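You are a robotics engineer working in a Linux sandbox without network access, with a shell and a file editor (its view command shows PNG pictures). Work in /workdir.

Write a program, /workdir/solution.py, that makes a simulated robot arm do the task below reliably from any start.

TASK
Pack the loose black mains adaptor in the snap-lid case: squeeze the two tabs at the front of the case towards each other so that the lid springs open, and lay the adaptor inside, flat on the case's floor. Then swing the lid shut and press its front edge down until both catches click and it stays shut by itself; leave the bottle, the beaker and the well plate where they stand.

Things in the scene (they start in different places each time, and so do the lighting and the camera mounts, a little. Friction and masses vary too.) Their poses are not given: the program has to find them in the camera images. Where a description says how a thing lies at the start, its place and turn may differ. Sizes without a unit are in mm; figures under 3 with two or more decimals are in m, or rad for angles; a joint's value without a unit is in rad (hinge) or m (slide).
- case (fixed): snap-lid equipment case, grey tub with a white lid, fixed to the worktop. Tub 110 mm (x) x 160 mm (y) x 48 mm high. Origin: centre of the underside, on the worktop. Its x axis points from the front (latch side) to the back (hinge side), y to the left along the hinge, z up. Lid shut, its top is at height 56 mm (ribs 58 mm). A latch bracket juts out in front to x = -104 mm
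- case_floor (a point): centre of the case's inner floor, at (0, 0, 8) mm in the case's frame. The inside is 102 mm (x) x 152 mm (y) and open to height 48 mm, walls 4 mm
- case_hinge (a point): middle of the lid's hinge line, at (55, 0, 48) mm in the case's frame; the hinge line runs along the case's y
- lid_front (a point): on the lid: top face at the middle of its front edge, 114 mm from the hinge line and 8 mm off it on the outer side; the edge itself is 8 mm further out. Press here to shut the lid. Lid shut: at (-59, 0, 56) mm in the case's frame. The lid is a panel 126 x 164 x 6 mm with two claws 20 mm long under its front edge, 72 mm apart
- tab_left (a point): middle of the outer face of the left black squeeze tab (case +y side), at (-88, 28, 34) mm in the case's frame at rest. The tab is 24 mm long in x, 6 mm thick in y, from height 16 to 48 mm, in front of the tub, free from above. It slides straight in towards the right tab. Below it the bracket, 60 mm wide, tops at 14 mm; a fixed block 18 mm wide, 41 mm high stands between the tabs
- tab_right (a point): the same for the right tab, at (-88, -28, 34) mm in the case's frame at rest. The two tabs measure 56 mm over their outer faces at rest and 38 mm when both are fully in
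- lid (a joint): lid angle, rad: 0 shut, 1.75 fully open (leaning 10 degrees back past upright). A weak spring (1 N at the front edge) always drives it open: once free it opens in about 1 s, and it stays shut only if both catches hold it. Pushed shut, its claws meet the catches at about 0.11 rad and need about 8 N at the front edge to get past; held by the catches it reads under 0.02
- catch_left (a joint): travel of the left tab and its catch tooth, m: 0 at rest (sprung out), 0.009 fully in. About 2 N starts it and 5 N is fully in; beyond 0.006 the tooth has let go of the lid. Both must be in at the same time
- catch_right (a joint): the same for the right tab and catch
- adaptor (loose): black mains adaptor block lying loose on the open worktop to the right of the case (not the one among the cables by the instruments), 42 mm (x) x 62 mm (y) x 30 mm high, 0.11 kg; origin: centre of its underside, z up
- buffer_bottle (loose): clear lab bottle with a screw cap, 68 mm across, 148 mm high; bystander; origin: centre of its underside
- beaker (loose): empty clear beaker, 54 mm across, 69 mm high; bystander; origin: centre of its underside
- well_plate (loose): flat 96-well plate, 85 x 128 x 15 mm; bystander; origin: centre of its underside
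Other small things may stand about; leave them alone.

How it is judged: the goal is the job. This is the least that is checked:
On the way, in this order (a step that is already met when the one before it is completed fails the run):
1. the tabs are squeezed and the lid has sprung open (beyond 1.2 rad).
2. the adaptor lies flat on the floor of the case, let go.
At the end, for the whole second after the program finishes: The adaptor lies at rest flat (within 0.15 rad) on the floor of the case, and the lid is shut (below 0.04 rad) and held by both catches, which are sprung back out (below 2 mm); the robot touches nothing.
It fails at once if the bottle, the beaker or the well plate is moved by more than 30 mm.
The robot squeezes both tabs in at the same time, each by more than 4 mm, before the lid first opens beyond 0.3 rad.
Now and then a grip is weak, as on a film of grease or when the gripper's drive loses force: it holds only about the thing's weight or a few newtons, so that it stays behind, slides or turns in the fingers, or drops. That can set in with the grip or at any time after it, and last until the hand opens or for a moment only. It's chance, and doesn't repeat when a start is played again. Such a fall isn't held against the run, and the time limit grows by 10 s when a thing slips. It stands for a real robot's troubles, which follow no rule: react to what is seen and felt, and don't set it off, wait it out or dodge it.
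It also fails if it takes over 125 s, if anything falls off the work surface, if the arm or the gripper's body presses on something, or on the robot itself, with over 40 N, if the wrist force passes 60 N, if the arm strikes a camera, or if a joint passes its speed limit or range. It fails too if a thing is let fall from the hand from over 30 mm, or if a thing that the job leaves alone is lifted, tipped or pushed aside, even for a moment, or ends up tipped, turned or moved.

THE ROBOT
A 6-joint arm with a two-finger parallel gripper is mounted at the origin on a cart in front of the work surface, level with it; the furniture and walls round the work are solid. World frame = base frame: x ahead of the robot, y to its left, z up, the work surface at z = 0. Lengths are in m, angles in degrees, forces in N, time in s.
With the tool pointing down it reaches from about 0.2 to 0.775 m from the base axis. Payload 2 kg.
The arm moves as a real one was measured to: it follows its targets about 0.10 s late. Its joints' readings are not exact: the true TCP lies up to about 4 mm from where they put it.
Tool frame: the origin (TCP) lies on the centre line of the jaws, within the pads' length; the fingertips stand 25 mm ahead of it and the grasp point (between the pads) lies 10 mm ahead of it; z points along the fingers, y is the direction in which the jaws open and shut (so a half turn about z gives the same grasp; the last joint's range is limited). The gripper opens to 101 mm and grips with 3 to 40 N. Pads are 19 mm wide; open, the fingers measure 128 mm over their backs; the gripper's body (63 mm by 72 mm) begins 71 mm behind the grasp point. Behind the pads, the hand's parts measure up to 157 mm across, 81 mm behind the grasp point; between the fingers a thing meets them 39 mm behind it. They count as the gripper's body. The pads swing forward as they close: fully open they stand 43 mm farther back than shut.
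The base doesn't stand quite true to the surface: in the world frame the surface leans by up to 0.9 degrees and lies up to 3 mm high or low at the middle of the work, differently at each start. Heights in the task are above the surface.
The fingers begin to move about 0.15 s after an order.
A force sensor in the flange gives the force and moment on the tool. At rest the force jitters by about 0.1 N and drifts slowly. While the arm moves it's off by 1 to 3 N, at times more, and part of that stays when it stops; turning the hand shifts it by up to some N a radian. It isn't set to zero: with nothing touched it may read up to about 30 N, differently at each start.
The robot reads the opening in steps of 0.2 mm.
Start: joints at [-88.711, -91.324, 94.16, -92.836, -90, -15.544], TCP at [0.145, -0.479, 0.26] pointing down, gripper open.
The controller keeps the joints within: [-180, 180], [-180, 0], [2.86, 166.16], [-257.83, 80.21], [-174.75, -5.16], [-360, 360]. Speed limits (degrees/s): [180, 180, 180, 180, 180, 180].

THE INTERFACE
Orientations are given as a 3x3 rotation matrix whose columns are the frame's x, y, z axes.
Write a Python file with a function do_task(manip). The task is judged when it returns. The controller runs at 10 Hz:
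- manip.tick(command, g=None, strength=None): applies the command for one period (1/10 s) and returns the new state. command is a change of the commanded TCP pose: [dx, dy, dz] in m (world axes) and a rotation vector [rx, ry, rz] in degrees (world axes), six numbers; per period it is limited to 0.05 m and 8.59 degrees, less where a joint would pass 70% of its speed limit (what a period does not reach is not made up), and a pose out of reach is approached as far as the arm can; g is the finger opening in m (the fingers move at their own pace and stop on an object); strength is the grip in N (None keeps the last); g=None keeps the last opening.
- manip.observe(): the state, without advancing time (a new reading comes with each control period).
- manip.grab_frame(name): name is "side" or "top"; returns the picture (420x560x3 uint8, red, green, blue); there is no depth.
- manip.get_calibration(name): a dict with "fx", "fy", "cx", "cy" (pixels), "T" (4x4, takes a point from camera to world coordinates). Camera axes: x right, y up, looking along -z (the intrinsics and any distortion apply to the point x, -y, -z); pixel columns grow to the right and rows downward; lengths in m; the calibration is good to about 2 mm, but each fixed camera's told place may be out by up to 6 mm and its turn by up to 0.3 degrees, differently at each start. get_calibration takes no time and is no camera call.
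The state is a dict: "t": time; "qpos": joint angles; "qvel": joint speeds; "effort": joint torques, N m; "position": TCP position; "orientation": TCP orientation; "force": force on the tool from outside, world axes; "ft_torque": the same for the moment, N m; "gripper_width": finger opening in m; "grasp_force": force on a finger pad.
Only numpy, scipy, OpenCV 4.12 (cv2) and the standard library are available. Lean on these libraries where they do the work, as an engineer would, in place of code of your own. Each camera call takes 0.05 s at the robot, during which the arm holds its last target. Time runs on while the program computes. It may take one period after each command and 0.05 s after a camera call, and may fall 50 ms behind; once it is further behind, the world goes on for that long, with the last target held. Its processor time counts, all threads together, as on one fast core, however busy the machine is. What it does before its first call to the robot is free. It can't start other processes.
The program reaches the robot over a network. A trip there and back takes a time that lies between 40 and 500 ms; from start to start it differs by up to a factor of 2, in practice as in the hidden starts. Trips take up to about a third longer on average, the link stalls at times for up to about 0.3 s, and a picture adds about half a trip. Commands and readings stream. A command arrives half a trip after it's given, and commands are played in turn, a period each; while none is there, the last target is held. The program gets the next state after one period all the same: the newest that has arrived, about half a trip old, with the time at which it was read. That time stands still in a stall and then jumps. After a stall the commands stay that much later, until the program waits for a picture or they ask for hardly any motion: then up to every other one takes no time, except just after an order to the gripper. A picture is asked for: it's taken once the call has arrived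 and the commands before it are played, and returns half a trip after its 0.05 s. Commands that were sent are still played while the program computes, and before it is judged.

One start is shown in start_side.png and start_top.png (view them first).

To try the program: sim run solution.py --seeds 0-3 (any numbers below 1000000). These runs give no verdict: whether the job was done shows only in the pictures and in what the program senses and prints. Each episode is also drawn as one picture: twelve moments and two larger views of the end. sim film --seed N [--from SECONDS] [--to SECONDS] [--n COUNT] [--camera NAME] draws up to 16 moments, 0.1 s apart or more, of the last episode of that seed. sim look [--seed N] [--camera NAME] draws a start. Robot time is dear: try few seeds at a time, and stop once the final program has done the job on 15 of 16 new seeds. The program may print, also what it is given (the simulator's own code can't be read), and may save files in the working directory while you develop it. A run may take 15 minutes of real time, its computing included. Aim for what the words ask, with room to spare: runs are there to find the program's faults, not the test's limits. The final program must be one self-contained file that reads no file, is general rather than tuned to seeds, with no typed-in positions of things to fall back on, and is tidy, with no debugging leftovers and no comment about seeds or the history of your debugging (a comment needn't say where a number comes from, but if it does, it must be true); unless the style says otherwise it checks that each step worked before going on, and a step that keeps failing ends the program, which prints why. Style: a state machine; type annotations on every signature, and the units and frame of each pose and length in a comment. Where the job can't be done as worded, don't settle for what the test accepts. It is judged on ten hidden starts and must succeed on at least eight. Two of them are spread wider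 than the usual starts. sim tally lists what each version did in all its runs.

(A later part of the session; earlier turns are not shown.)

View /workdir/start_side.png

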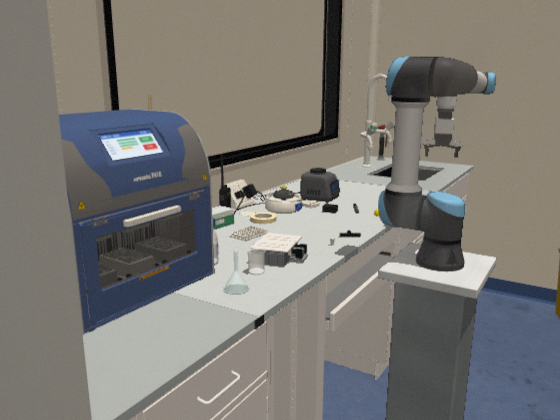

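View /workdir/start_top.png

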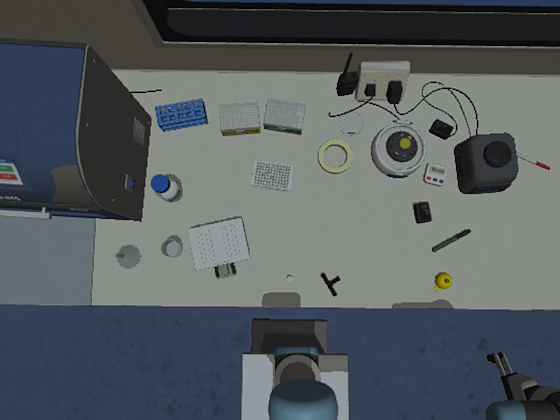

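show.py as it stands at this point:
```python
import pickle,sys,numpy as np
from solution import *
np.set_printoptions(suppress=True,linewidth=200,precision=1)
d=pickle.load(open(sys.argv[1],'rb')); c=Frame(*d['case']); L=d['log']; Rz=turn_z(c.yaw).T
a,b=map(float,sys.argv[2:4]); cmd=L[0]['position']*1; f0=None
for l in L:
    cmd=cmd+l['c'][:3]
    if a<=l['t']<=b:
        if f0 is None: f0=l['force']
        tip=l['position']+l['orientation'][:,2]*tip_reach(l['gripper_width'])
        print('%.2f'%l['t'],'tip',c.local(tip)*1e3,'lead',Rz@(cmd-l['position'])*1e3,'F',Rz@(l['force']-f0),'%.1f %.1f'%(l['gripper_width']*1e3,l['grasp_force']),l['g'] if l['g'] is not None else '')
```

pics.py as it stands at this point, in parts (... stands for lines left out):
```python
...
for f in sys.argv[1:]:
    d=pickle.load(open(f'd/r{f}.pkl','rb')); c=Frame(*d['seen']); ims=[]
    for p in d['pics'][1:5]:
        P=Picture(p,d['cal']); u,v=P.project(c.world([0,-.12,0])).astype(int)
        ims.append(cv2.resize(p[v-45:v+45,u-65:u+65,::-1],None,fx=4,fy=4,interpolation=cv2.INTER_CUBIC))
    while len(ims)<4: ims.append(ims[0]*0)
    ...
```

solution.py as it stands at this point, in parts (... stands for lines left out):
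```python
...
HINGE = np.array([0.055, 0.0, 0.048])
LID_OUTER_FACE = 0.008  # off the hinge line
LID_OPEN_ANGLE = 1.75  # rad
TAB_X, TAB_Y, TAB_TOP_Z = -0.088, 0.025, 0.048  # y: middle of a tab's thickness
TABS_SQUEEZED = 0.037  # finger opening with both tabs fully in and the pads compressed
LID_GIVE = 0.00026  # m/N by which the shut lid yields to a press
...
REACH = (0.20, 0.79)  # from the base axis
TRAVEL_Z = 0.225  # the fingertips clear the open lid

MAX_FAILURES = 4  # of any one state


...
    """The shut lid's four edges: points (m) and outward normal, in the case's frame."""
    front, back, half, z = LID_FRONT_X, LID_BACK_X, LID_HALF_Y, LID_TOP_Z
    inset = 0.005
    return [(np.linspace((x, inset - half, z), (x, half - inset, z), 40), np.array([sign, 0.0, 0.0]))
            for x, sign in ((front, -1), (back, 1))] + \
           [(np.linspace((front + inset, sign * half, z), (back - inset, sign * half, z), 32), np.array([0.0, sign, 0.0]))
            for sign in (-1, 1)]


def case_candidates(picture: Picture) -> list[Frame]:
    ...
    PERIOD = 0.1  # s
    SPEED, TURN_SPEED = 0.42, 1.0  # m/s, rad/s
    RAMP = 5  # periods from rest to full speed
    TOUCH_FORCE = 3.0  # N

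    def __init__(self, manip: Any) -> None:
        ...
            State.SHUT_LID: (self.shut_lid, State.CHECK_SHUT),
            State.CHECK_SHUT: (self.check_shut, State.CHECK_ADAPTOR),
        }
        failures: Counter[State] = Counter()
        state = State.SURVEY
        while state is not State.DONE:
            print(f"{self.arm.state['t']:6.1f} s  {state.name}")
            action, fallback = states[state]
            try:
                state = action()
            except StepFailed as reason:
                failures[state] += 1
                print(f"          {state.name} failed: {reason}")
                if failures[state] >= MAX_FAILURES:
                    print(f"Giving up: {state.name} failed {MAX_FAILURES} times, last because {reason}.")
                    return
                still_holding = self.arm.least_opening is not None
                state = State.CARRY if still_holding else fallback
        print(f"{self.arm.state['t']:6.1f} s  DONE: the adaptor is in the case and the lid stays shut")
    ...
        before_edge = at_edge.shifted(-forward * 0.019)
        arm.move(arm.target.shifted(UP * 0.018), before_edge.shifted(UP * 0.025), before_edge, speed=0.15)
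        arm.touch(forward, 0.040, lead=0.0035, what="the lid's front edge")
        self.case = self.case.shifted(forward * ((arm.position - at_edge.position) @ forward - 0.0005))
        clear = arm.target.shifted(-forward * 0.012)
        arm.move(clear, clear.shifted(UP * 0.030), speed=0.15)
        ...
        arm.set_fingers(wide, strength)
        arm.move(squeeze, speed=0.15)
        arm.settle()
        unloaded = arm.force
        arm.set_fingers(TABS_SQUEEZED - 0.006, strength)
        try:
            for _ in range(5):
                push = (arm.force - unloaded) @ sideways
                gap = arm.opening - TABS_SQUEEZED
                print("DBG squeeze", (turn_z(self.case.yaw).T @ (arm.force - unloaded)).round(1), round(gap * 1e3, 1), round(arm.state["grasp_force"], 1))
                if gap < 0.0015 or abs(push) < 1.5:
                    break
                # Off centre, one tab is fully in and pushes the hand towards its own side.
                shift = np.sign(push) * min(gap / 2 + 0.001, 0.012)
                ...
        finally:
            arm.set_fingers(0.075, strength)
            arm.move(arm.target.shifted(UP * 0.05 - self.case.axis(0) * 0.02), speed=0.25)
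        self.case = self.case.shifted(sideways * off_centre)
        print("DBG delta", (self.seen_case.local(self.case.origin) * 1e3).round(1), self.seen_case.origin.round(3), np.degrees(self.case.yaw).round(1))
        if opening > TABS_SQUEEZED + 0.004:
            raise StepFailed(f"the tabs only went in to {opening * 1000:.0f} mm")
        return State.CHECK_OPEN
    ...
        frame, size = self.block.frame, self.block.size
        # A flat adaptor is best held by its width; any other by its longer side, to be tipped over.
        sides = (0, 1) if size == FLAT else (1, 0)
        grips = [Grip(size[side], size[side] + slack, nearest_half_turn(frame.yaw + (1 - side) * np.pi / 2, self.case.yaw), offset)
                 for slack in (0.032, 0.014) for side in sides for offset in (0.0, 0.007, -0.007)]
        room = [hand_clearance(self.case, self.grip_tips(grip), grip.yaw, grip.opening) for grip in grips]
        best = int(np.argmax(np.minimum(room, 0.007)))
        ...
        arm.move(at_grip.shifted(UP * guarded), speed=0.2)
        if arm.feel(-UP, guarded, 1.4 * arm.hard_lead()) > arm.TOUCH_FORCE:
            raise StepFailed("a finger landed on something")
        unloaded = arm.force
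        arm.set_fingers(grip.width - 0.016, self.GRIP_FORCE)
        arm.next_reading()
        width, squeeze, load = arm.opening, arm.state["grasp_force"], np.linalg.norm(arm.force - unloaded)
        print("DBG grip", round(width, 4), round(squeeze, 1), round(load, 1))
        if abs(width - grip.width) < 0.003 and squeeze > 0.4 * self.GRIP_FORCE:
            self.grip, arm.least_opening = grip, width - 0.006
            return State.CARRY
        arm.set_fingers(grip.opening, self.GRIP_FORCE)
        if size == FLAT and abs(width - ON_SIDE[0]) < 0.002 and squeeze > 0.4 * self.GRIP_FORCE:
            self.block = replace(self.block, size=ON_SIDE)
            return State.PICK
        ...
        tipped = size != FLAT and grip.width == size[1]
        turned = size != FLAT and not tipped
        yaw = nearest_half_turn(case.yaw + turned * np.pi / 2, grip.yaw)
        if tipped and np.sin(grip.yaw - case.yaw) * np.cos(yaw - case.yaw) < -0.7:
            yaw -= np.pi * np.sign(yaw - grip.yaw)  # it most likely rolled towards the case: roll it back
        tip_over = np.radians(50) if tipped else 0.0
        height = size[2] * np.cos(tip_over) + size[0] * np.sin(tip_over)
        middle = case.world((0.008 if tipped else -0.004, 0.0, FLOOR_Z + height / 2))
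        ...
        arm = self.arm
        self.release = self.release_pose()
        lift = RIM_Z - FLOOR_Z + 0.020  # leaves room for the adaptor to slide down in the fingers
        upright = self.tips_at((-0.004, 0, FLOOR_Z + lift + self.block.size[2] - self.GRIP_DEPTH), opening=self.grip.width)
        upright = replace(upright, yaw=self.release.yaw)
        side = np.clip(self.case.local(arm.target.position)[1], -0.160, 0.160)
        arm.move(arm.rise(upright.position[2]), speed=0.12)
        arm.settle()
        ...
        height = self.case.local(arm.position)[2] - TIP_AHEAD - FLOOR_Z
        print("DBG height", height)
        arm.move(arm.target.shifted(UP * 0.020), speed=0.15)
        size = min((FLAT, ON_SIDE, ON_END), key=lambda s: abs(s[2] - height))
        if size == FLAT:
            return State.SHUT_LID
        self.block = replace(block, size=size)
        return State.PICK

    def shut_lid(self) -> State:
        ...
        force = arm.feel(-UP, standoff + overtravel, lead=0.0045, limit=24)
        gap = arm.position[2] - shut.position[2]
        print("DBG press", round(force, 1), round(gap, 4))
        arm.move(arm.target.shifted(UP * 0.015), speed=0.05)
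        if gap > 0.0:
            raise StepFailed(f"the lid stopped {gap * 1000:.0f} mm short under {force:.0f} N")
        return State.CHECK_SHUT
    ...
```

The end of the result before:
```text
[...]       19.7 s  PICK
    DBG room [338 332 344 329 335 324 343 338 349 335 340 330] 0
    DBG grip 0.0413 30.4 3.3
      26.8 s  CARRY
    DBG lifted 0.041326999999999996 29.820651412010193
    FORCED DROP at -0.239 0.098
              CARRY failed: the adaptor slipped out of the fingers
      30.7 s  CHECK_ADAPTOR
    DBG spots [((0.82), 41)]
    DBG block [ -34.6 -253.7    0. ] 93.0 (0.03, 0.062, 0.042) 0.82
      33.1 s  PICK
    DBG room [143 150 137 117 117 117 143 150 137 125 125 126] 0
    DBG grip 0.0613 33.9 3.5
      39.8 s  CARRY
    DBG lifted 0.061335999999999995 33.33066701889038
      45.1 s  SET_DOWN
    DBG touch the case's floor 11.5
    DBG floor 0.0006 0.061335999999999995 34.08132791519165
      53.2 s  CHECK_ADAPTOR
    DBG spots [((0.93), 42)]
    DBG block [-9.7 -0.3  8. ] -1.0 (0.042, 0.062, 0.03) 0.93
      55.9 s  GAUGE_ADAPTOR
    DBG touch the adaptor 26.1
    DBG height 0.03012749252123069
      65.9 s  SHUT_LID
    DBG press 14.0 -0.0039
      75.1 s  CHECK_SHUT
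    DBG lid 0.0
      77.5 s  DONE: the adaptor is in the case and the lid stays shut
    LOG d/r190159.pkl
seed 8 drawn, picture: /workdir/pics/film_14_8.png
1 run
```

```bash
cd /workdir; sed -i 's/fx=4,fy=4/fx=4,fy=4/;s/c.world(\[0,-.12,0\])/c.world([0,-.12,0])/' pics.py; python3 pics.py 190159 190073 189950; python3 show.py d/r190159.pkl 29.6 31; sim film --seed 8 --from 30 --to 31.1 --n 12 --camera top
```

View /workdir/m.png

```text
29.62 tip [-117.7 -331.    78.7] lead [39.6 59.6  0.1] F [0. 0. 0.] 41.3 29.8 
29.67 tip [-112.4 -323.    78.7] lead [44.9 67.6  0.1] F [ 0.4  0.3 -0. ] 41.3 29.8 
29.81 tip [ -97.3 -300.3   78.7] lead [40.5 61.   0.1] F [-0.4  0.3  0.5] 41.3 29.8 
29.92 tip [ -85.8 -283.    78.7] lead [39.6 59.6  0.1] F [-0.5  0.9  0.8] 41.3 29.8 0.047
29.97 tip [ -80.4 -275.    78.7] lead [45.  67.7  0.1] F [-1.2  0.2  0.5] 41.3 29.8 
30.07 tip [ -68.9 -257.6   78.7] lead [44.1 66.3  0.1] F [0.4 0.8 0.8] 41.3 29.8 
30.21 tip [ -54.7 -236.3   78.7] lead [40.5 61.   0.1] F [-0.4 -0.4  1.2] 41.3 29.8 0.02
30.30 tip [ -44.9 -221.6   80. ] lead [40.9 62.6  0.1] F [-2.5  0.1  3.6] 46.0 0.0 
30.40 tip [ -34.2 -205.6   80.3] lead [30.2 66.4 -0. ] F [-0.8 -0.1  2.9] 46.9 0.0 
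30.52 tip [ -21.7 -186.9   80.3] lead [17.7 67.6 -0. ] F [-1.   0.5  1.1] 46.9 0.0 
30.60 tip [ -13.  -173.5   79. ] lead [ 9.  74.1 -0. ] F [-0.3 -1.   1.6] 41.9 0.0 
30.73 tip [  -4.7 -151.6   75.8] lead [ 0.7 72.1  0. ] F [ 1.3 -0.   0.6] 26.2 0.0 
30.81 tip [  -4.  -135.2   74.9] lead [ 0.  55.7  8.4] F [-0.9 -0.   0.8] 20.0 0.0 
30.92 tip [  -3.8 -113.7   75.1] lead [-0.2 34.2 24.8] F [ 0.4 -0.5  2.5] 20.0 0.0 
picture: /workdir/pics/part_1_8.png
```

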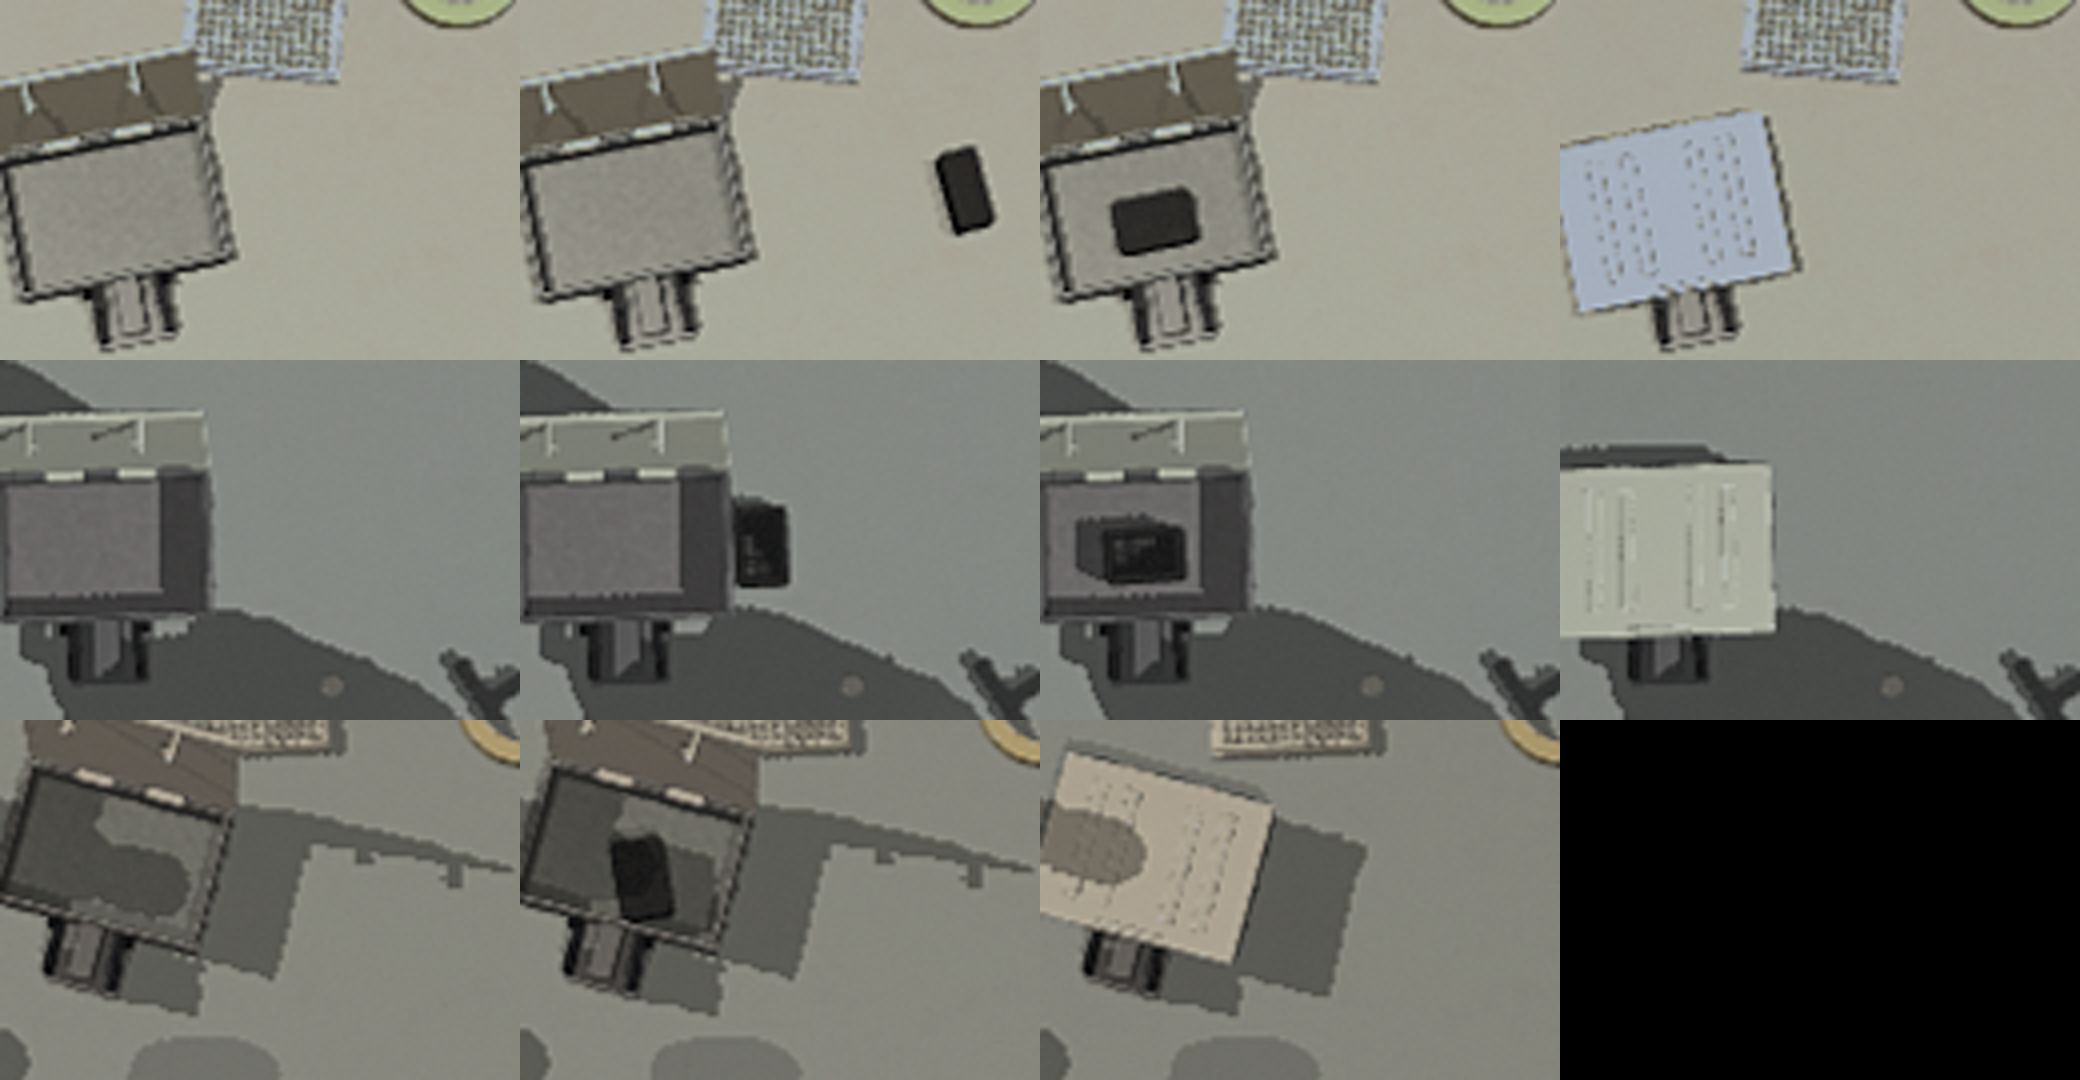

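```bash
cd /workdir; cp solution.py solution_dbg.py; python3 - <<'E'
import re
s=open('solution.py').read()
def rep(a,b):
    global s
    assert s.count(a)==1,(a,s.count(a)); s=s.replace(a,b)
s=re.sub(r'\n *print\("DBG[^\n]*','',s)
rep('''        if tipped and np.sin(grip.yaw - case.yaw) * np.cos(yaw - case.yaw) < -0.7:
            yaw -= np.pi * np.sign(yaw - grip.yaw)  # it most likely rolled towards the case: roll it back
''','')
rep("TOUCH_FORCE = 3.0","TOUCH_FORCE = 4.0")
rep("MAX_FAILURES = 4  # of any one state","MAX_TRIES = 5  # of any one state")
rep('''        failures: Counter[State] = Counter()
        state = State.SURVEY
        while state is not State.DONE:
''','''        tries: Counter[State] = Counter()
        state, trouble = State.SURVEY, "the adaptor will not lie flat in the case"
        while state is not State.DONE:
            tries[state] += 1
            if tries[state] > MAX_TRIES:
                print(f"Giving up after {MAX_TRIES} tries of {state.name}: {trouble}.")
                return
''')
rep('''                failures[state] += 1
                print(f"          {state.name} failed: {reason}")
                if failures[state] >= MAX_FAILURES:
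                    print(f"Giving up: {state.name} failed {MAX_FAILURES} times, last because {reason}.")
                    return
''','''                trouble = str(reason)
                print(f"          failed: {trouble}")
''')
rep('''                if gap < 0.0015 or abs(push) < 1.5:
''','''                too_weak = arm.state["grasp_force"] < 0.4 * strength
                if gap < 0.0015 or abs(push) < 2.0 or too_weak:
''')
rep('''        size = min((FLAT, ON_SIDE, ON_END), key=lambda s: abs(s[2] - height))
        if size == FLAT:
            return State.SHUT_LID
        self.block = replace(block, size=size)
''','''        print(f"          the adaptor stands {height * 1000:.0f} mm high")
        if height < FLAT[2] + 0.004:
            return State.SHUT_LID
        self.block = replace(block, size=ON_SIDE if height < (ON_SIDE[2] + ON_END[2]) / 2 else ON_END)
''')
rep('''        width, squeeze, load = arm.opening, arm.state["grasp_force"], np.linalg.norm(arm.force - unloaded)
        if abs(width - grip.width) < 0.003 and squeeze > 0.4 * self.GRIP_FORCE:''','''        width, squeeze = arm.opening, arm.state["grasp_force"]
        firm = squeeze > 0.4 * self.GRIP_FORCE
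        if firm and abs(width - grip.width) < 0.003:''')
rep("        unloaded = arm.force\n        arm.set_fingers(grip.width - 0.016","        arm.set_fingers(grip.width - 0.016")
rep("if size == FLAT and abs(width - ON_SIDE[0]) < 0.002 and squeeze > 0.4 * self.GRIP_FORCE:","if firm and size == FLAT and abs(width - ON_SIDE[0]) < 0.002:")
rep('''        grips = [Grip(size[side], size[side] + slack, nearest_half_turn(frame.yaw + (1 - side) * np.pi / 2, self.case.yaw), offset)
''','''        yaws = [nearest_half_turn(frame.yaw + turn, self.case.yaw) for turn in (np.pi / 2, 0.0)]
        grips = [Grip(size[side], size[side] + slack, yaws[side], offset)
''')
rep('''        upright = self.tips_at((-0.004, 0, FLOOR_Z + lift + self.block.size[2] - self.GRIP_DEPTH), opening=self.grip.width)
        upright = replace(upright, yaw=self.release.yaw)
''','''        tips = self.case.world((-0.004, 0.0, FLOOR_Z + lift + self.block.size[2] - self.GRIP_DEPTH))
        upright = Pose.with_tips_at(tips, self.release.yaw, opening=self.grip.width)
''')
rep('''    return [(np.linspace((x, inset - half, z), (x, half - inset, z), 40), np.array([sign, 0.0, 0.0]))
            for x, sign in ((front, -1), (back, 1))] + \\
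           [(np.linspace((front + inset, sign * half, z), (back - inset, sign * half, z), 32), np.array([0.0, sign, 0.0]))
            for sign in (-1, 1)]
''','''    ends = [(np.linspace((x, inset - half, z), (x, half - inset, z), 40), np.array([np.sign(x), 0.0, 0.0]))
            for x in (front, back)]
    flanks = [(np.linspace((front + inset, y, z), (back - inset, y, z), 32), np.array([0.0, np.sign(y), 0.0]))
              for y in (-half, half)]
    return ends + flanks
''')
rep("TAB_X, TAB_Y, TAB_TOP_Z = -0.088, 0.025, 0.048  #","TAB_X, TAB_Y = -0.088, 0.025  #")
rep('''        self.case = self.case.shifted(sideways * off_centre)
''','''        self.case = self.case.shifted(sideways * off_centre)
        print(f"          the camera was out by {np.round((self.seen_case.origin - self.case.origin) * 1000)} mm")
''')
rep('''        arm.move(arm.target.shifted(UP * 0.015), speed=0.05)
''','''        print(f"          pressed with {force:.0f} N")
        arm.move(arm.target.shifted(UP * 0.015), speed=0.05)
''')
rep("((arm.position - at_edge.position) @ forward - 0.0005))","((arm.position - at_edge.position) @ forward))")
open('solution.py','w').write(s)
E
awk 'length>120{print FILENAME": "FNR}' solution.py; sed -n '1,70p;330,800p' solution.py
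```

```text
"""Pack the mains adaptor in the snap-lid case.

The top camera finds the case and the adaptor. It can be a centimetre out, so the hand then feels
for the fixed case and corrects everything the camera reports by the difference. A state machine
(see `Job`) opens the lid, puts the adaptor in and shuts the lid, checking each step.

Lengths are in m, angles in rad, forces in N. The world frame is the robot's base frame. The case's
frame has its origin under the middle of the tub, x towards the hinge, y to the left and z up.
"""

from __future__ import annotations

from collections import Counter
from dataclasses import dataclass, replace
from enum import Enum, auto
from typing import Any, Callable

import cv2
import numpy as np
from scipy import ndimage, optimize
from scipy.spatial.transform import Rotation

Array = np.ndarray
Size = tuple[float, float, float]  # m along a thing's own x, y, z

UP = np.array([0.0, 0.0, 1.0])

# The case: m, in the case's frame.
LID_FRONT_X, LID_BACK_X, LID_HALF_Y, LID_TOP_Z = -0.067, 0.059, 0.082, 0.056
LID_SPOT = np.array([-0.052, 0.0, LID_TOP_Z])  # where the fingertips press the shut lid
HINGE = np.array([0.055, 0.0, 0.048])
LID_OUTER_FACE = 0.008  # off the hinge line
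LID_OPEN_ANGLE = 1.75  # rad
TAB_X, TAB_Y = -0.088, 0.025  # y: middle of a tab's thickness
TABS_SQUEEZED = 0.037  # finger opening with both tabs fully in and the pads compressed
LID_GIVE = 0.00026  # m/N by which the shut lid yields to a press
INSIDE_HALF_X, INSIDE_HALF_Y, FLOOR_Z, RIM_Z = 0.051, 0.076, 0.008, 0.048
BRACKET = ((-0.104, -0.030, 0.0), (-0.055, 0.030, RIM_Z))  # boxes: lowest and highest corner
OPEN_LID = [((0.054, -LID_HALF_Y, RIM_Z), (0.075, LID_HALF_Y, 0.100)),
            ((0.063, -LID_HALF_Y, 0.100), (0.085, LID_HALF_Y, 0.172))]
WALLS = [((-0.055, y, 0.0), (0.055, y + 0.004, RIM_Z)) for y in (-0.080, 0.076)] + \
        [((x, -0.080, 0.0), (x + 0.004, 0.080, RIM_Z)) for x in (-0.055, 0.051)]

# The adaptor's size (m) in each way it can lie, the shorter level side first.
FLAT: Size = (0.042, 0.062, 0.030)
ON_SIDE: Size = (0.030, 0.062, 0.042)
ON_END: Size = (0.030, 0.042, 0.062)

# The hand: m, in the tool frame.
TIP_AHEAD = 0.025  # shut fingertips ahead of the TCP
PAD_HALF_WIDTH = 0.0095
FINGER_THICKNESS = 0.014
FINGER_LINK, FINGER_LINK_OFFSET = 0.055, 0.003  # the link a pad swings on, and its sideways reach when shut

# The part of the worktop that is searched, and the heights of the TCP on the way: m, world frame.
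AREA_X, AREA_Y = (0.15, 0.83), (-0.65, 0.55)
REACH = (0.20, 0.79)  # from the base axis
TRAVEL_Z = 0.225  # the fingertips clear the open lid

MAX_TRIES = 5  # of any one state


class StepFailed(Exception):
    """A step did not have the effect it should have had."""


def turn_z(yaw: float) -> Array:
    """Rotation matrix for a turn of `yaw` (rad) about z."""
    c, s = np.cos(yaw), np.sin(yaw)
    return np.array([[c, -s, 0], [s, c, 0], [0, 0, 1]])


def find_moved_adaptor(picture: Picture, before: Picture, was_at: Array, case: Frame) -> Block:
    """The adaptor after it was handled: still near `was_at` (m, world frame), where it is in `before`,
    or where the picture has since got darker. Frames are as the camera has them."""

    def changed(points: Array) -> Array:
        darker = picture.sample(picture.grey, points) < 0.85 * before.sample(before.grey, points)
        return ndimage.binary_erosion(darker, iterations=2) | (np.linalg.norm(points - was_at, axis=-1) < 0.045)

    blocks = black_blocks(picture, case, [FLAT, ON_SIDE, ON_END], changed)
    for good_enough in (0.65, 0.35):  # shadows in the case can spoil the outline
        for block in blocks:
            if block.fit > good_enough:
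                return block
    raise StepFailed("the adaptor is nowhere to be seen")


# ------------------------------------------------------------------------------------- motion


def tip_reach(opening: float) -> float:
    """How far (m) the fingertips stand ahead of the TCP at a finger opening (m)."""
    return TIP_AHEAD - FINGER_LINK + float(np.sqrt(FINGER_LINK ** 2 - (FINGER_LINK_OFFSET + opening / 2) ** 2))


@dataclass(frozen=True)
class Pose:
    """A pose of the TCP: position in m (world frame); the fingers point down, the tool's x axis at
    `yaw` (rad) from world x, and are then swung by `lean` (rad) about the jaw axis towards that x axis."""

    position: Array
    yaw: float
    lean: float = 0.0

    @staticmethod
    def with_tips_at(tips: Array, yaw: float, lean: float = 0.0, opening: float = 0.0) -> Pose:
        """The pose that has the point between the fingertips at `tips` (m, world frame) at `opening` (m)."""
        fingers = Pose(tips, yaw, lean).rotation().as_matrix()[:, 2]
        return Pose(tips - fingers * tip_reach(opening), yaw, lean)

    def rotation(self) -> Rotation:
        """The tool frame's orientation in the world frame."""
        return Rotation.from_euler("ZYX", [self.yaw, -self.lean, np.pi])

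    def shifted(self, offset: Array) -> Pose:
        """This pose moved by `offset` (m, world frame)."""
        return replace(self, position=self.position + offset)

    def at_height(self, z: float) -> Pose:
        """This pose with the TCP at height `z` (m, world frame)."""
        return self.shifted(UP * (z - self.position[2]))


class Arm:
    """Moves the hand smoothly, and feels for things allowing for the delay on the link."""

    PERIOD = 0.1  # s
    SPEED, TURN_SPEED = 0.42, 1.0  # m/s, rad/s
    RAMP = 5  # periods from rest to full speed
    TOUCH_FORCE = 4.0  # N

    def __init__(self, manip: Any) -> None:
        self.manip = manip
        self.state = manip.observe()
        self.target = self.read_pose(0.0)
        self.least_opening: float | None = None  # m; set while carrying, below it the load is gone

    @property
    def position(self) -> Array:
        """The TCP as last read: m, world frame."""
        return np.asarray(self.state["position"])

    @property
    def force(self) -> Array:
        """The wrist force as last read, with its unknown offset: N, world frame."""
        return np.asarray(self.state["force"])

    @property
    def opening(self) -> float:
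        """The finger opening as last read: m."""
        return self.state["gripper_width"]

    def read_pose(self, near_yaw: float) -> Pose:
        """The TCP's pose as last read, with its yaw within a half turn of `near_yaw` (rad)."""
        yaw, pitch, _ = Rotation.from_matrix(self.state["orientation"]).as_euler("ZYX")
        return Pose(self.position.copy(), near_yaw + (yaw - near_yaw + np.pi) % (2 * np.pi) - np.pi, -pitch)

    def tick(self, pose: Pose | None = None, opening: float | None = None, strength: float | None = None) -> None:
        """Command `pose`, or the last one, for a period; optionally a finger opening (m) and strength (N)."""
        pose = pose or self.target
        turn = (pose.rotation() * self.target.rotation().inv()).as_rotvec(degrees=True)
        self.state = self.manip.tick([*(pose.position - self.target.position), *turn], opening, strength)
        self.target = pose
        if self.least_opening is not None and self.opening < self.least_opening:
            self.least_opening = None
            raise StepFailed("the adaptor slipped out of the fingers")

    def next_reading(self) -> None:
        """Hold still until a newer reading has come."""
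        then = self.state["t"]
        for _ in range(10):
            self.tick()
            if self.state["t"] > then + self.PERIOD / 3:
                return

    def move(self, *poses: Pose, speed: float = SPEED) -> None:
        """Go through `poses` in straight lines, with slightly rounded corners, at up to `speed` (m/s)."""
        knots = np.array([[*p.position, p.yaw, p.lean] for p in (self.target, *poses)])
        legs = np.diff(knots, axis=0)
        durations = np.hypot(np.linalg.norm(legs[:, :3], axis=1) / speed,
                             np.linalg.norm(legs[:, 3:], axis=1) / self.TURN_SPEED)
        times = np.concatenate([[0], np.cumsum(durations + 1e-6)])
        count = int(np.ceil(times[-1] / self.PERIOD))
        progress = np.cumsum(np.convolve(np.ones(count) / count, np.ones(self.RAMP) / self.RAMP))
        for share in progress:
            knot = np.array([np.interp(share * times[-1], times, column) for column in knots.T])
            self.tick(Pose(knot[:3], knot[3], knot[4]))

    def settle(self, tolerance: float = 0.0007) -> None:
        """Wait until the readings show the hand at rest within `tolerance` (m) of its target."""
        for _ in range(25):
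            before = self.position
            self.next_reading()
            if (np.linalg.norm(self.position - before) < 0.0002
                    and np.linalg.norm(self.position - self.target.position) < tolerance):
                return
        self.target = self.read_pose(self.target.yaw)  # the controller drops what it cannot follow
        raise StepFailed("the hand did not get to where it was sent")

    def set_fingers(self, opening: float, strength: float) -> None:
        """Order an opening (m) with `strength` (N) and wait until the fingers are there or have stopped."""
        start = self.opening
        self.tick(opening=opening, strength=strength)
        for _ in range(25):
            before = self.opening
            self.next_reading()
            stopped = abs(self.opening - before) < 0.0003 and abs(self.opening - start) > 0.002
            if stopped or abs(self.opening - opening) < 0.001:
                return

    def feel(self, direction: Array, distance: float, lead: float, limit: float = TOUCH_FORCE) -> float:
        """Advance along `direction` (world frame) by up to `distance` (m), until it resists with `limit` (N).

        The target is kept within `lead` (m) of the last reading, which bounds the force whatever the
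        delay. Returns the resisting force (N) with the hand at rest.
        """
        self.settle()
        start, unloaded = self.target, self.force
        travelled = resistance = 0.0
        for _ in range(200):
            if travelled >= distance or (unloaded - self.force) @ direction > limit:
                self.settle(tolerance=0.005)
                resistance = float((unloaded - self.force) @ direction)
                if travelled >= distance or resistance > limit:
                    return resistance
            room = lead - (self.target.position - self.position) @ direction
            travelled = min(travelled + np.clip(room, 0, lead / 3.5), distance)
            self.tick(start.shifted(direction * travelled))
        raise StepFailed("the hand makes no headway")

    def touch(self, direction: Array, distance: float, lead: float, what: str) -> float:
        """Like `feel`, but `what` has to be there; the hand stays pressed on it with the force (N) returned."""
        resistance = self.feel(direction, distance, lead)
        if resistance < self.TOUCH_FORCE:
            raise StepFailed(f"felt nothing where {what} should be")
        return resistance

    def hard_lead(self) -> float:
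        """The lead (m) for coming down on something rigid: the arm is stiffer the nearer the hand is to the base."""
        return 0.0075 * float(np.sum(self.target.position[:2] ** 2))

    def rise(self, z: float = TRAVEL_Z) -> Pose:
        """The pose straight above the present target, with the TCP no lower than `z` (m, world frame)."""
        return self.target.at_height(max(z, self.target.position[2]))


def hand_clearance(case: Frame, tips: Array, yaw: float, opening: float) -> float:
    """Gap (m) between the open case and an upright hand at `yaw` (rad) and `opening` (m) whose
    fingertips are centred on `tips` (m, world frame)."""
    finger = opening / 2 + FINGER_THICKNESS
    outline = [(0.0, PAD_HALF_WIDTH, finger), (0.025, 0.011, finger + 0.003), (0.045, 0.013, finger + 0.012),
               (0.070, 0.015, finger + 0.020), (0.085, 0.036, 0.036), (0.120, 0.036, 0.036),
               (0.160, 0.040, 0.040)]  # height over the tips, half extent along the tool's x and y
    points = np.array([(x * half_x, y * half_y, z) for z, half_x, half_y in outline
                       for x in np.linspace(-1, 1, 7) for y in np.linspace(-1, 1, 35)])
    points = case.local(Frame(tips, yaw).world(points))
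    return min(float(np.linalg.norm(points - np.clip(points, low, high), axis=1).min())
               for low, high in (BRACKET, *OPEN_LID, *WALLS))


# ------------------------------------------------------------------------------------- the job


class State(Enum):
    SURVEY = auto()
    FEEL_CASE = auto()
    SQUEEZE_TABS = auto()
    CHECK_OPEN = auto()
    FIND_ADAPTOR = auto()
    PICK = auto()
    CARRY = auto()
    SET_DOWN = auto()
    CHECK_ADAPTOR = auto()
    GAUGE_ADAPTOR = auto()
    SHUT_LID = auto()
    CHECK_SHUT = auto()
    DONE = auto()


@dataclass(frozen=True)
class Grip:
    """A grip from above: the adaptor's side between the fingers and the opening to approach with (m),
    the hand's yaw (rad, world frame), and the hand's offset from the adaptor's middle (m, along tool x)."""

    width: float
    opening: float
    yaw: float
    offset: float


class Job:
    """The state machine. A state's method returns the next state or raises `StepFailed`."""

    GRIP_DEPTH = 0.019  # m of the fingertips below the adaptor's top
    GRIP_FORCE = 30.0  # N

    first_picture: Picture  # with the lid shut
    open_picture: Picture  # with the lid open and the adaptor not yet touched
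    first_seen: Block  # the adaptor in that picture, as the camera has it
    seen_case: Frame  # as the camera has it
    case: Frame  # as the arm has it
    block: Block  # as the arm has it
    grip: Grip
    release: Pose  # where the held adaptor should meet the case's floor

    def __init__(self, manip: Any) -> None:
        self.manip = manip
        self.arm = Arm(manip)
        self.lookout = self.arm.target  # the start pose, where the arm hides none of the work
        self.laid_flat = False  # whether it was felt to come down flat on the case's floor

    def run(self) -> None:
        """Step through the states; a failed state is followed by its fallback, a few times at most."""
        states: dict[State, tuple[Callable[[], State], State]] = {
            State.SURVEY: (self.survey, State.SURVEY),
            State.FEEL_CASE: (self.feel_case, State.SURVEY),
            State.SQUEEZE_TABS: (self.squeeze_tabs, State.SQUEEZE_TABS),
            State.CHECK_OPEN: (self.check_open, State.SQUEEZE_TABS),
            State.FIND_ADAPTOR: (self.locate_adaptor, State.CHECK_OPEN),
            State.PICK: (self.pick, State.CHECK_ADAPTOR),
            State.CARRY: (self.carry, State.CHECK_ADAPTOR),
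            State.SET_DOWN: (self.set_down, State.CHECK_ADAPTOR),
            State.CHECK_ADAPTOR: (self.check_adaptor, State.CHECK_ADAPTOR),
            State.GAUGE_ADAPTOR: (self.gauge_adaptor, State.CHECK_ADAPTOR),
            State.SHUT_LID: (self.shut_lid, State.CHECK_SHUT),
            State.CHECK_SHUT: (self.check_shut, State.CHECK_ADAPTOR),
        }
        tries: Counter[State] = Counter()
        state, trouble = State.SURVEY, "the adaptor will not lie flat in the case"
        while state is not State.DONE:
            tries[state] += 1
            if tries[state] > MAX_TRIES:
                print(f"Giving up after {MAX_TRIES} tries of {state.name}: {trouble}.")
                return
            print(f"{self.arm.state['t']:6.1f} s  {state.name}")
            action, fallback = states[state]
            try:
                state = action()
            except StepFailed as reason:
                trouble = str(reason)
                print(f"          failed: {trouble}")
                still_holding = self.arm.least_opening is not None
                state = State.CARRY if still_holding else fallback
        print(f"{self.arm.state['t']:6.1f} s  DONE: the adaptor is in the case and the lid stays shut")

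    def look(self) -> Picture:
        """Take the arm out of the camera's way and take a picture."""
        arm = self.arm
        if np.linalg.norm(arm.target.position - self.lookout.position) > 0.001:
            arm.move(arm.rise(), replace(self.lookout, yaw=arm.target.yaw))
        return Picture(self.manip.grab_frame("top"), self.manip.get_calibration("top"))

    def tips_at(self, point: Any, lean: float = 0.0, opening: float = 0.0) -> Pose:
        """The pose with the jaws along the hinge and the fingertips at `point` (m, case's frame)."""
        return Pose.with_tips_at(self.case.world(point), self.case.yaw, lean, opening)

    def corrected(self, seen: Block) -> Block:
        """A block as the camera has it, moved by the error that was felt at the case."""
        return replace(seen, frame=seen.frame.shifted(self.case.origin - self.seen_case.origin))

    def survey(self) -> State:
        """Find the case in a picture."""
        self.first_picture = self.look()
        self.case = self.seen_case = find_shut_case(self.first_picture)
        return State.FEEL_CASE

    def feel_case(self) -> State:
        """Touch the lid's top and its front edge, to correct the case's height and x."""
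        arm = self.arm
        arm.tick(opening=0.0, strength=20)
        on_top = self.tips_at(LID_SPOT)
        arm.move(on_top.at_height(TRAVEL_Z), on_top.shifted(UP * 0.013))
        force = arm.touch(-UP, 0.030, lead=0.0045, what="the lid")
        self.case = self.case.shifted(UP * (arm.position[2] + force * LID_GIVE - on_top.position[2]))

        forward = self.case.axis(0)
        at_edge = self.tips_at((LID_FRONT_X - PAD_HALF_WIDTH, -0.060, LID_TOP_Z - 0.010))
        before_edge = at_edge.shifted(-forward * 0.019)
        arm.move(arm.target.shifted(UP * 0.018), before_edge.shifted(UP * 0.025), before_edge, speed=0.15)
        arm.touch(forward, 0.040, lead=0.0035, what="the lid's front edge")
        self.case = self.case.shifted(forward * ((arm.position - at_edge.position) @ forward))
        clear = arm.target.shifted(-forward * 0.012)
        arm.move(clear, clear.shifted(UP * 0.030), speed=0.15)
        return State.SQUEEZE_TABS

    def squeeze_tabs(self) -> State:
        """Squeeze the tabs, centring the hand on them by feel; this also corrects the case's y."""
        arm, sideways = self.arm, self.case.axis(1)
        lean = np.radians(10)  # keeps the gripper's body out of the lid's swing
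        wide, strength = 0.092, 12  # m, N
        squeeze = self.tips_at((TAB_X + 0.001, 0.0, 0.022), lean, TABS_SQUEEZED)
        above = squeeze.shifted(UP * 0.050)
        arm.tick(opening=wide, strength=strength)
        arm.move(arm.rise(above.position[2]), above.at_height(max(above.position[2], arm.target.position[2])))
        arm.set_fingers(wide, strength)
        arm.move(squeeze, speed=0.15)
        arm.settle()
        unloaded = arm.force
        arm.set_fingers(TABS_SQUEEZED - 0.006, strength)
        try:
            for _ in range(5):
                push = (arm.force - unloaded) @ sideways
                gap = arm.opening - TABS_SQUEEZED
                too_weak = arm.state["grasp_force"] < 0.4 * strength
                if gap < 0.0015 or abs(push) < 2.0 or too_weak:
                    break
                # Off centre, one tab is fully in and pushes the hand towards its own side.
                shift = np.sign(push) * min(gap / 2 + 0.001, 0.012)
                arm.move(arm.target.shifted(sideways * shift), speed=0.04)
                arm.settle(tolerance=0.002)
                arm.next_reading()
            opening, off_centre = arm.opening, (arm.position - squeeze.position) @ sideways
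        finally:
            arm.set_fingers(0.075, strength)
            arm.move(arm.target.shifted(UP * 0.05 - self.case.axis(0) * 0.02), speed=0.25)
        self.case = self.case.shifted(sideways * off_centre)
        print(f"          the camera was out by {np.round((self.seen_case.origin - self.case.origin) * 1000)} mm")
        if opening > TABS_SQUEEZED + 0.004:
            raise StepFailed(f"the tabs only went in to {opening * 1000:.0f} mm")
        return State.CHECK_OPEN

    def check_open(self) -> State:
        """See that the lid has sprung open."""
        self.open_picture = self.look()
        if lid_looks_shut(self.open_picture, self.first_picture, self.seen_case):
            raise StepFailed("the lid stayed shut")
        return State.FIND_ADAPTOR

    def locate_adaptor(self) -> State:
        """Find the adaptor on the worktop."""
        self.first_seen = find_adaptor(self.open_picture, self.seen_case)
        self.block = self.corrected(self.first_seen)
        return State.PICK

    def grip_tips(self, grip: Grip) -> Array:
        """Where the fingertips go for `grip` (m, world frame)."""
        return Frame(self.block.frame.origin, grip.yaw).world((grip.offset, 0, self.block.size[2] - self.GRIP_DEPTH))

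    def choose_grip(self) -> tuple[Grip, bool]:
        """The most favoured grip that leaves the hand room beside the case, and whether it is cramped."""
        frame, size = self.block.frame, self.block.size
        # A flat adaptor is best held by its width; any other by its longer side, to be tipped over.
        sides = (0, 1) if size == FLAT else (1, 0)
        yaws = [nearest_half_turn(frame.yaw + turn, self.case.yaw) for turn in (np.pi / 2, 0.0)]
        grips = [Grip(size[side], size[side] + slack, yaws[side], offset)
                 for slack in (0.032, 0.014) for side in sides for offset in (0.0, 0.007, -0.007)]
        room = [hand_clearance(self.case, self.grip_tips(grip), grip.yaw, grip.opening) for grip in grips]
        best = int(np.argmax(np.minimum(room, 0.007)))
        if room[best] < 0.001:
            raise StepFailed("the adaptor lies where the fingers cannot get round it")
        return grips[best], room[best] < 0.007

    def pick(self) -> State:
        """Grip the adaptor from above and check that it is what the fingers hold."""
        arm, size = self.arm, self.block.size
        self.laid_flat = False
        grip, cramped = self.choose_grip()
        at_grip = Pose.with_tips_at(self.grip_tips(grip), grip.yaw, opening=grip.width)
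        above = at_grip.shifted(UP * 0.060)
        nearby = np.linalg.norm((at_grip.position - arm.target.position)[:2]) < 0.015
        height = above.position[2] if nearby else TRAVEL_Z
        arm.move(arm.rise(height))
        arm.tick(opening=grip.opening, strength=self.GRIP_FORCE)
        arm.move(above.at_height(height), above)
        arm.set_fingers(grip.opening, self.GRIP_FORCE)

        # The last stretch, where the open fingertips could land on something, is done by feel.
        obstacle_z = max(self.block.frame.origin[2] + size[2], self.case.origin[2] + RIM_Z * cramped)
        guarded = max(obstacle_z - at_grip.position[2] + tip_reach(grip.opening), 0.0) + 0.002
        arm.move(at_grip.shifted(UP * guarded), speed=0.2)
        if arm.feel(-UP, guarded, 1.4 * arm.hard_lead()) > arm.TOUCH_FORCE:
            raise StepFailed("a finger landed on something")
        arm.set_fingers(grip.width - 0.016, self.GRIP_FORCE)
        arm.next_reading()
        width, squeeze = arm.opening, arm.state["grasp_force"]
        firm = squeeze > 0.4 * self.GRIP_FORCE
        if firm and abs(width - grip.width) < 0.003:
            self.grip, arm.least_opening = grip, width - 0.006
            return State.CARRY
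        arm.set_fingers(grip.opening, self.GRIP_FORCE)
        if firm and size == FLAT and abs(width - ON_SIDE[0]) < 0.002:
            self.block = replace(self.block, size=ON_SIDE)
            return State.PICK
        raise StepFailed(f"the fingers hold {width * 1000:.0f} mm with {squeeze:.0f} N, "
                         f"not {grip.width * 1000:.0f} mm with {self.GRIP_FORCE:.0f} N")

    def release_pose(self) -> Pose:
        """Where the held adaptor meets the floor: a flat one as it is; another tipped past its balance,
        or, if it is held by the wrong side for that, turned to where the fingers can take it anew."""
        size, grip, case = self.block.size, self.grip, self.case
        tipped = size != FLAT and grip.width == size[1]
        turned = size != FLAT and not tipped
        yaw = nearest_half_turn(case.yaw + turned * np.pi / 2, grip.yaw)
        tip_over = np.radians(50) if tipped else 0.0
        height = size[2] * np.cos(tip_over) + size[0] * np.sin(tip_over)
        middle = case.world((0.008 if tipped else -0.004, 0.0, FLOOR_Z + height / 2))
        pose = Pose(middle, yaw, tip_over * np.sign(np.cos(yaw - case.yaw)))  # the hand leans away from the lid
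        tips = middle + pose.rotation().apply((grip.offset, 0.0, self.GRIP_DEPTH - size[2] / 2))
        return Pose.with_tips_at(tips, pose.yaw, pose.lean, grip.width)

    def carry(self) -> State:
        """Lift the adaptor and bring it over the floor, coming in from the side to keep clear of the lid."""
        arm = self.arm
        self.release = self.release_pose()
        lift = RIM_Z - FLOOR_Z + 0.020  # leaves room for the adaptor to slide down in the fingers
        tips = self.case.world((-0.004, 0.0, FLOOR_Z + lift + self.block.size[2] - self.GRIP_DEPTH))
        upright = Pose.with_tips_at(tips, self.release.yaw, opening=self.grip.width)
        side = np.clip(self.case.local(arm.target.position)[1], -0.160, 0.160)
        arm.move(arm.rise(upright.position[2]), speed=0.12)
        arm.settle()
        arm.move(upright.shifted(self.case.axis(1) * side), upright, self.release.shifted(UP * lift), speed=0.2)
        return State.SET_DOWN

    def set_down(self) -> State:
        """Lower the adaptor until the floor bears it, and let go."""
        arm = self.arm
        # From this high on it is done by feel: the adaptor may have slid down or dropped under the fingertips.
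        guarded = self.GRIP_DEPTH + 0.006
        arm.move(self.release.shifted(UP * guarded), speed=0.12)
        arm.touch(-UP, guarded + 0.011, arm.hard_lead(), what="the case's floor")
        early = arm.position[2] - self.release.position[2]
        arm.least_opening = None
        arm.tick(arm.target.at_height(arm.position[2] + 0.0003))
        arm.set_fingers(self.grip.width + 0.016, self.GRIP_FORCE)
        if arm.target.lean:
            arm.move(arm.target.shifted(UP * 0.060), speed=0.15)
        self.laid_flat = self.block.size == FLAT and self.grip.width == FLAT[0] and early < 0.010
        return State.CHECK_ADAPTOR

    def check_adaptor(self) -> State:
        """See where the adaptor is now, after it was set down or lost, and whether it has to be moved again."""
        self.block = self.corrected(find_moved_adaptor(
            self.look(), self.open_picture, self.first_seen.frame.origin, self.seen_case))
        if not is_inside(self.case, self.block.frame.origin):
            return State.PICK
        return State.SHUT_LID if self.laid_flat and self.block.size == FLAT else State.GAUGE_ADAPTOR

    def gauge_adaptor(self) -> State:
        """The adaptor is in the case but may not be flat: feel how high it stands."""
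        arm, block = self.arm, self.block
```

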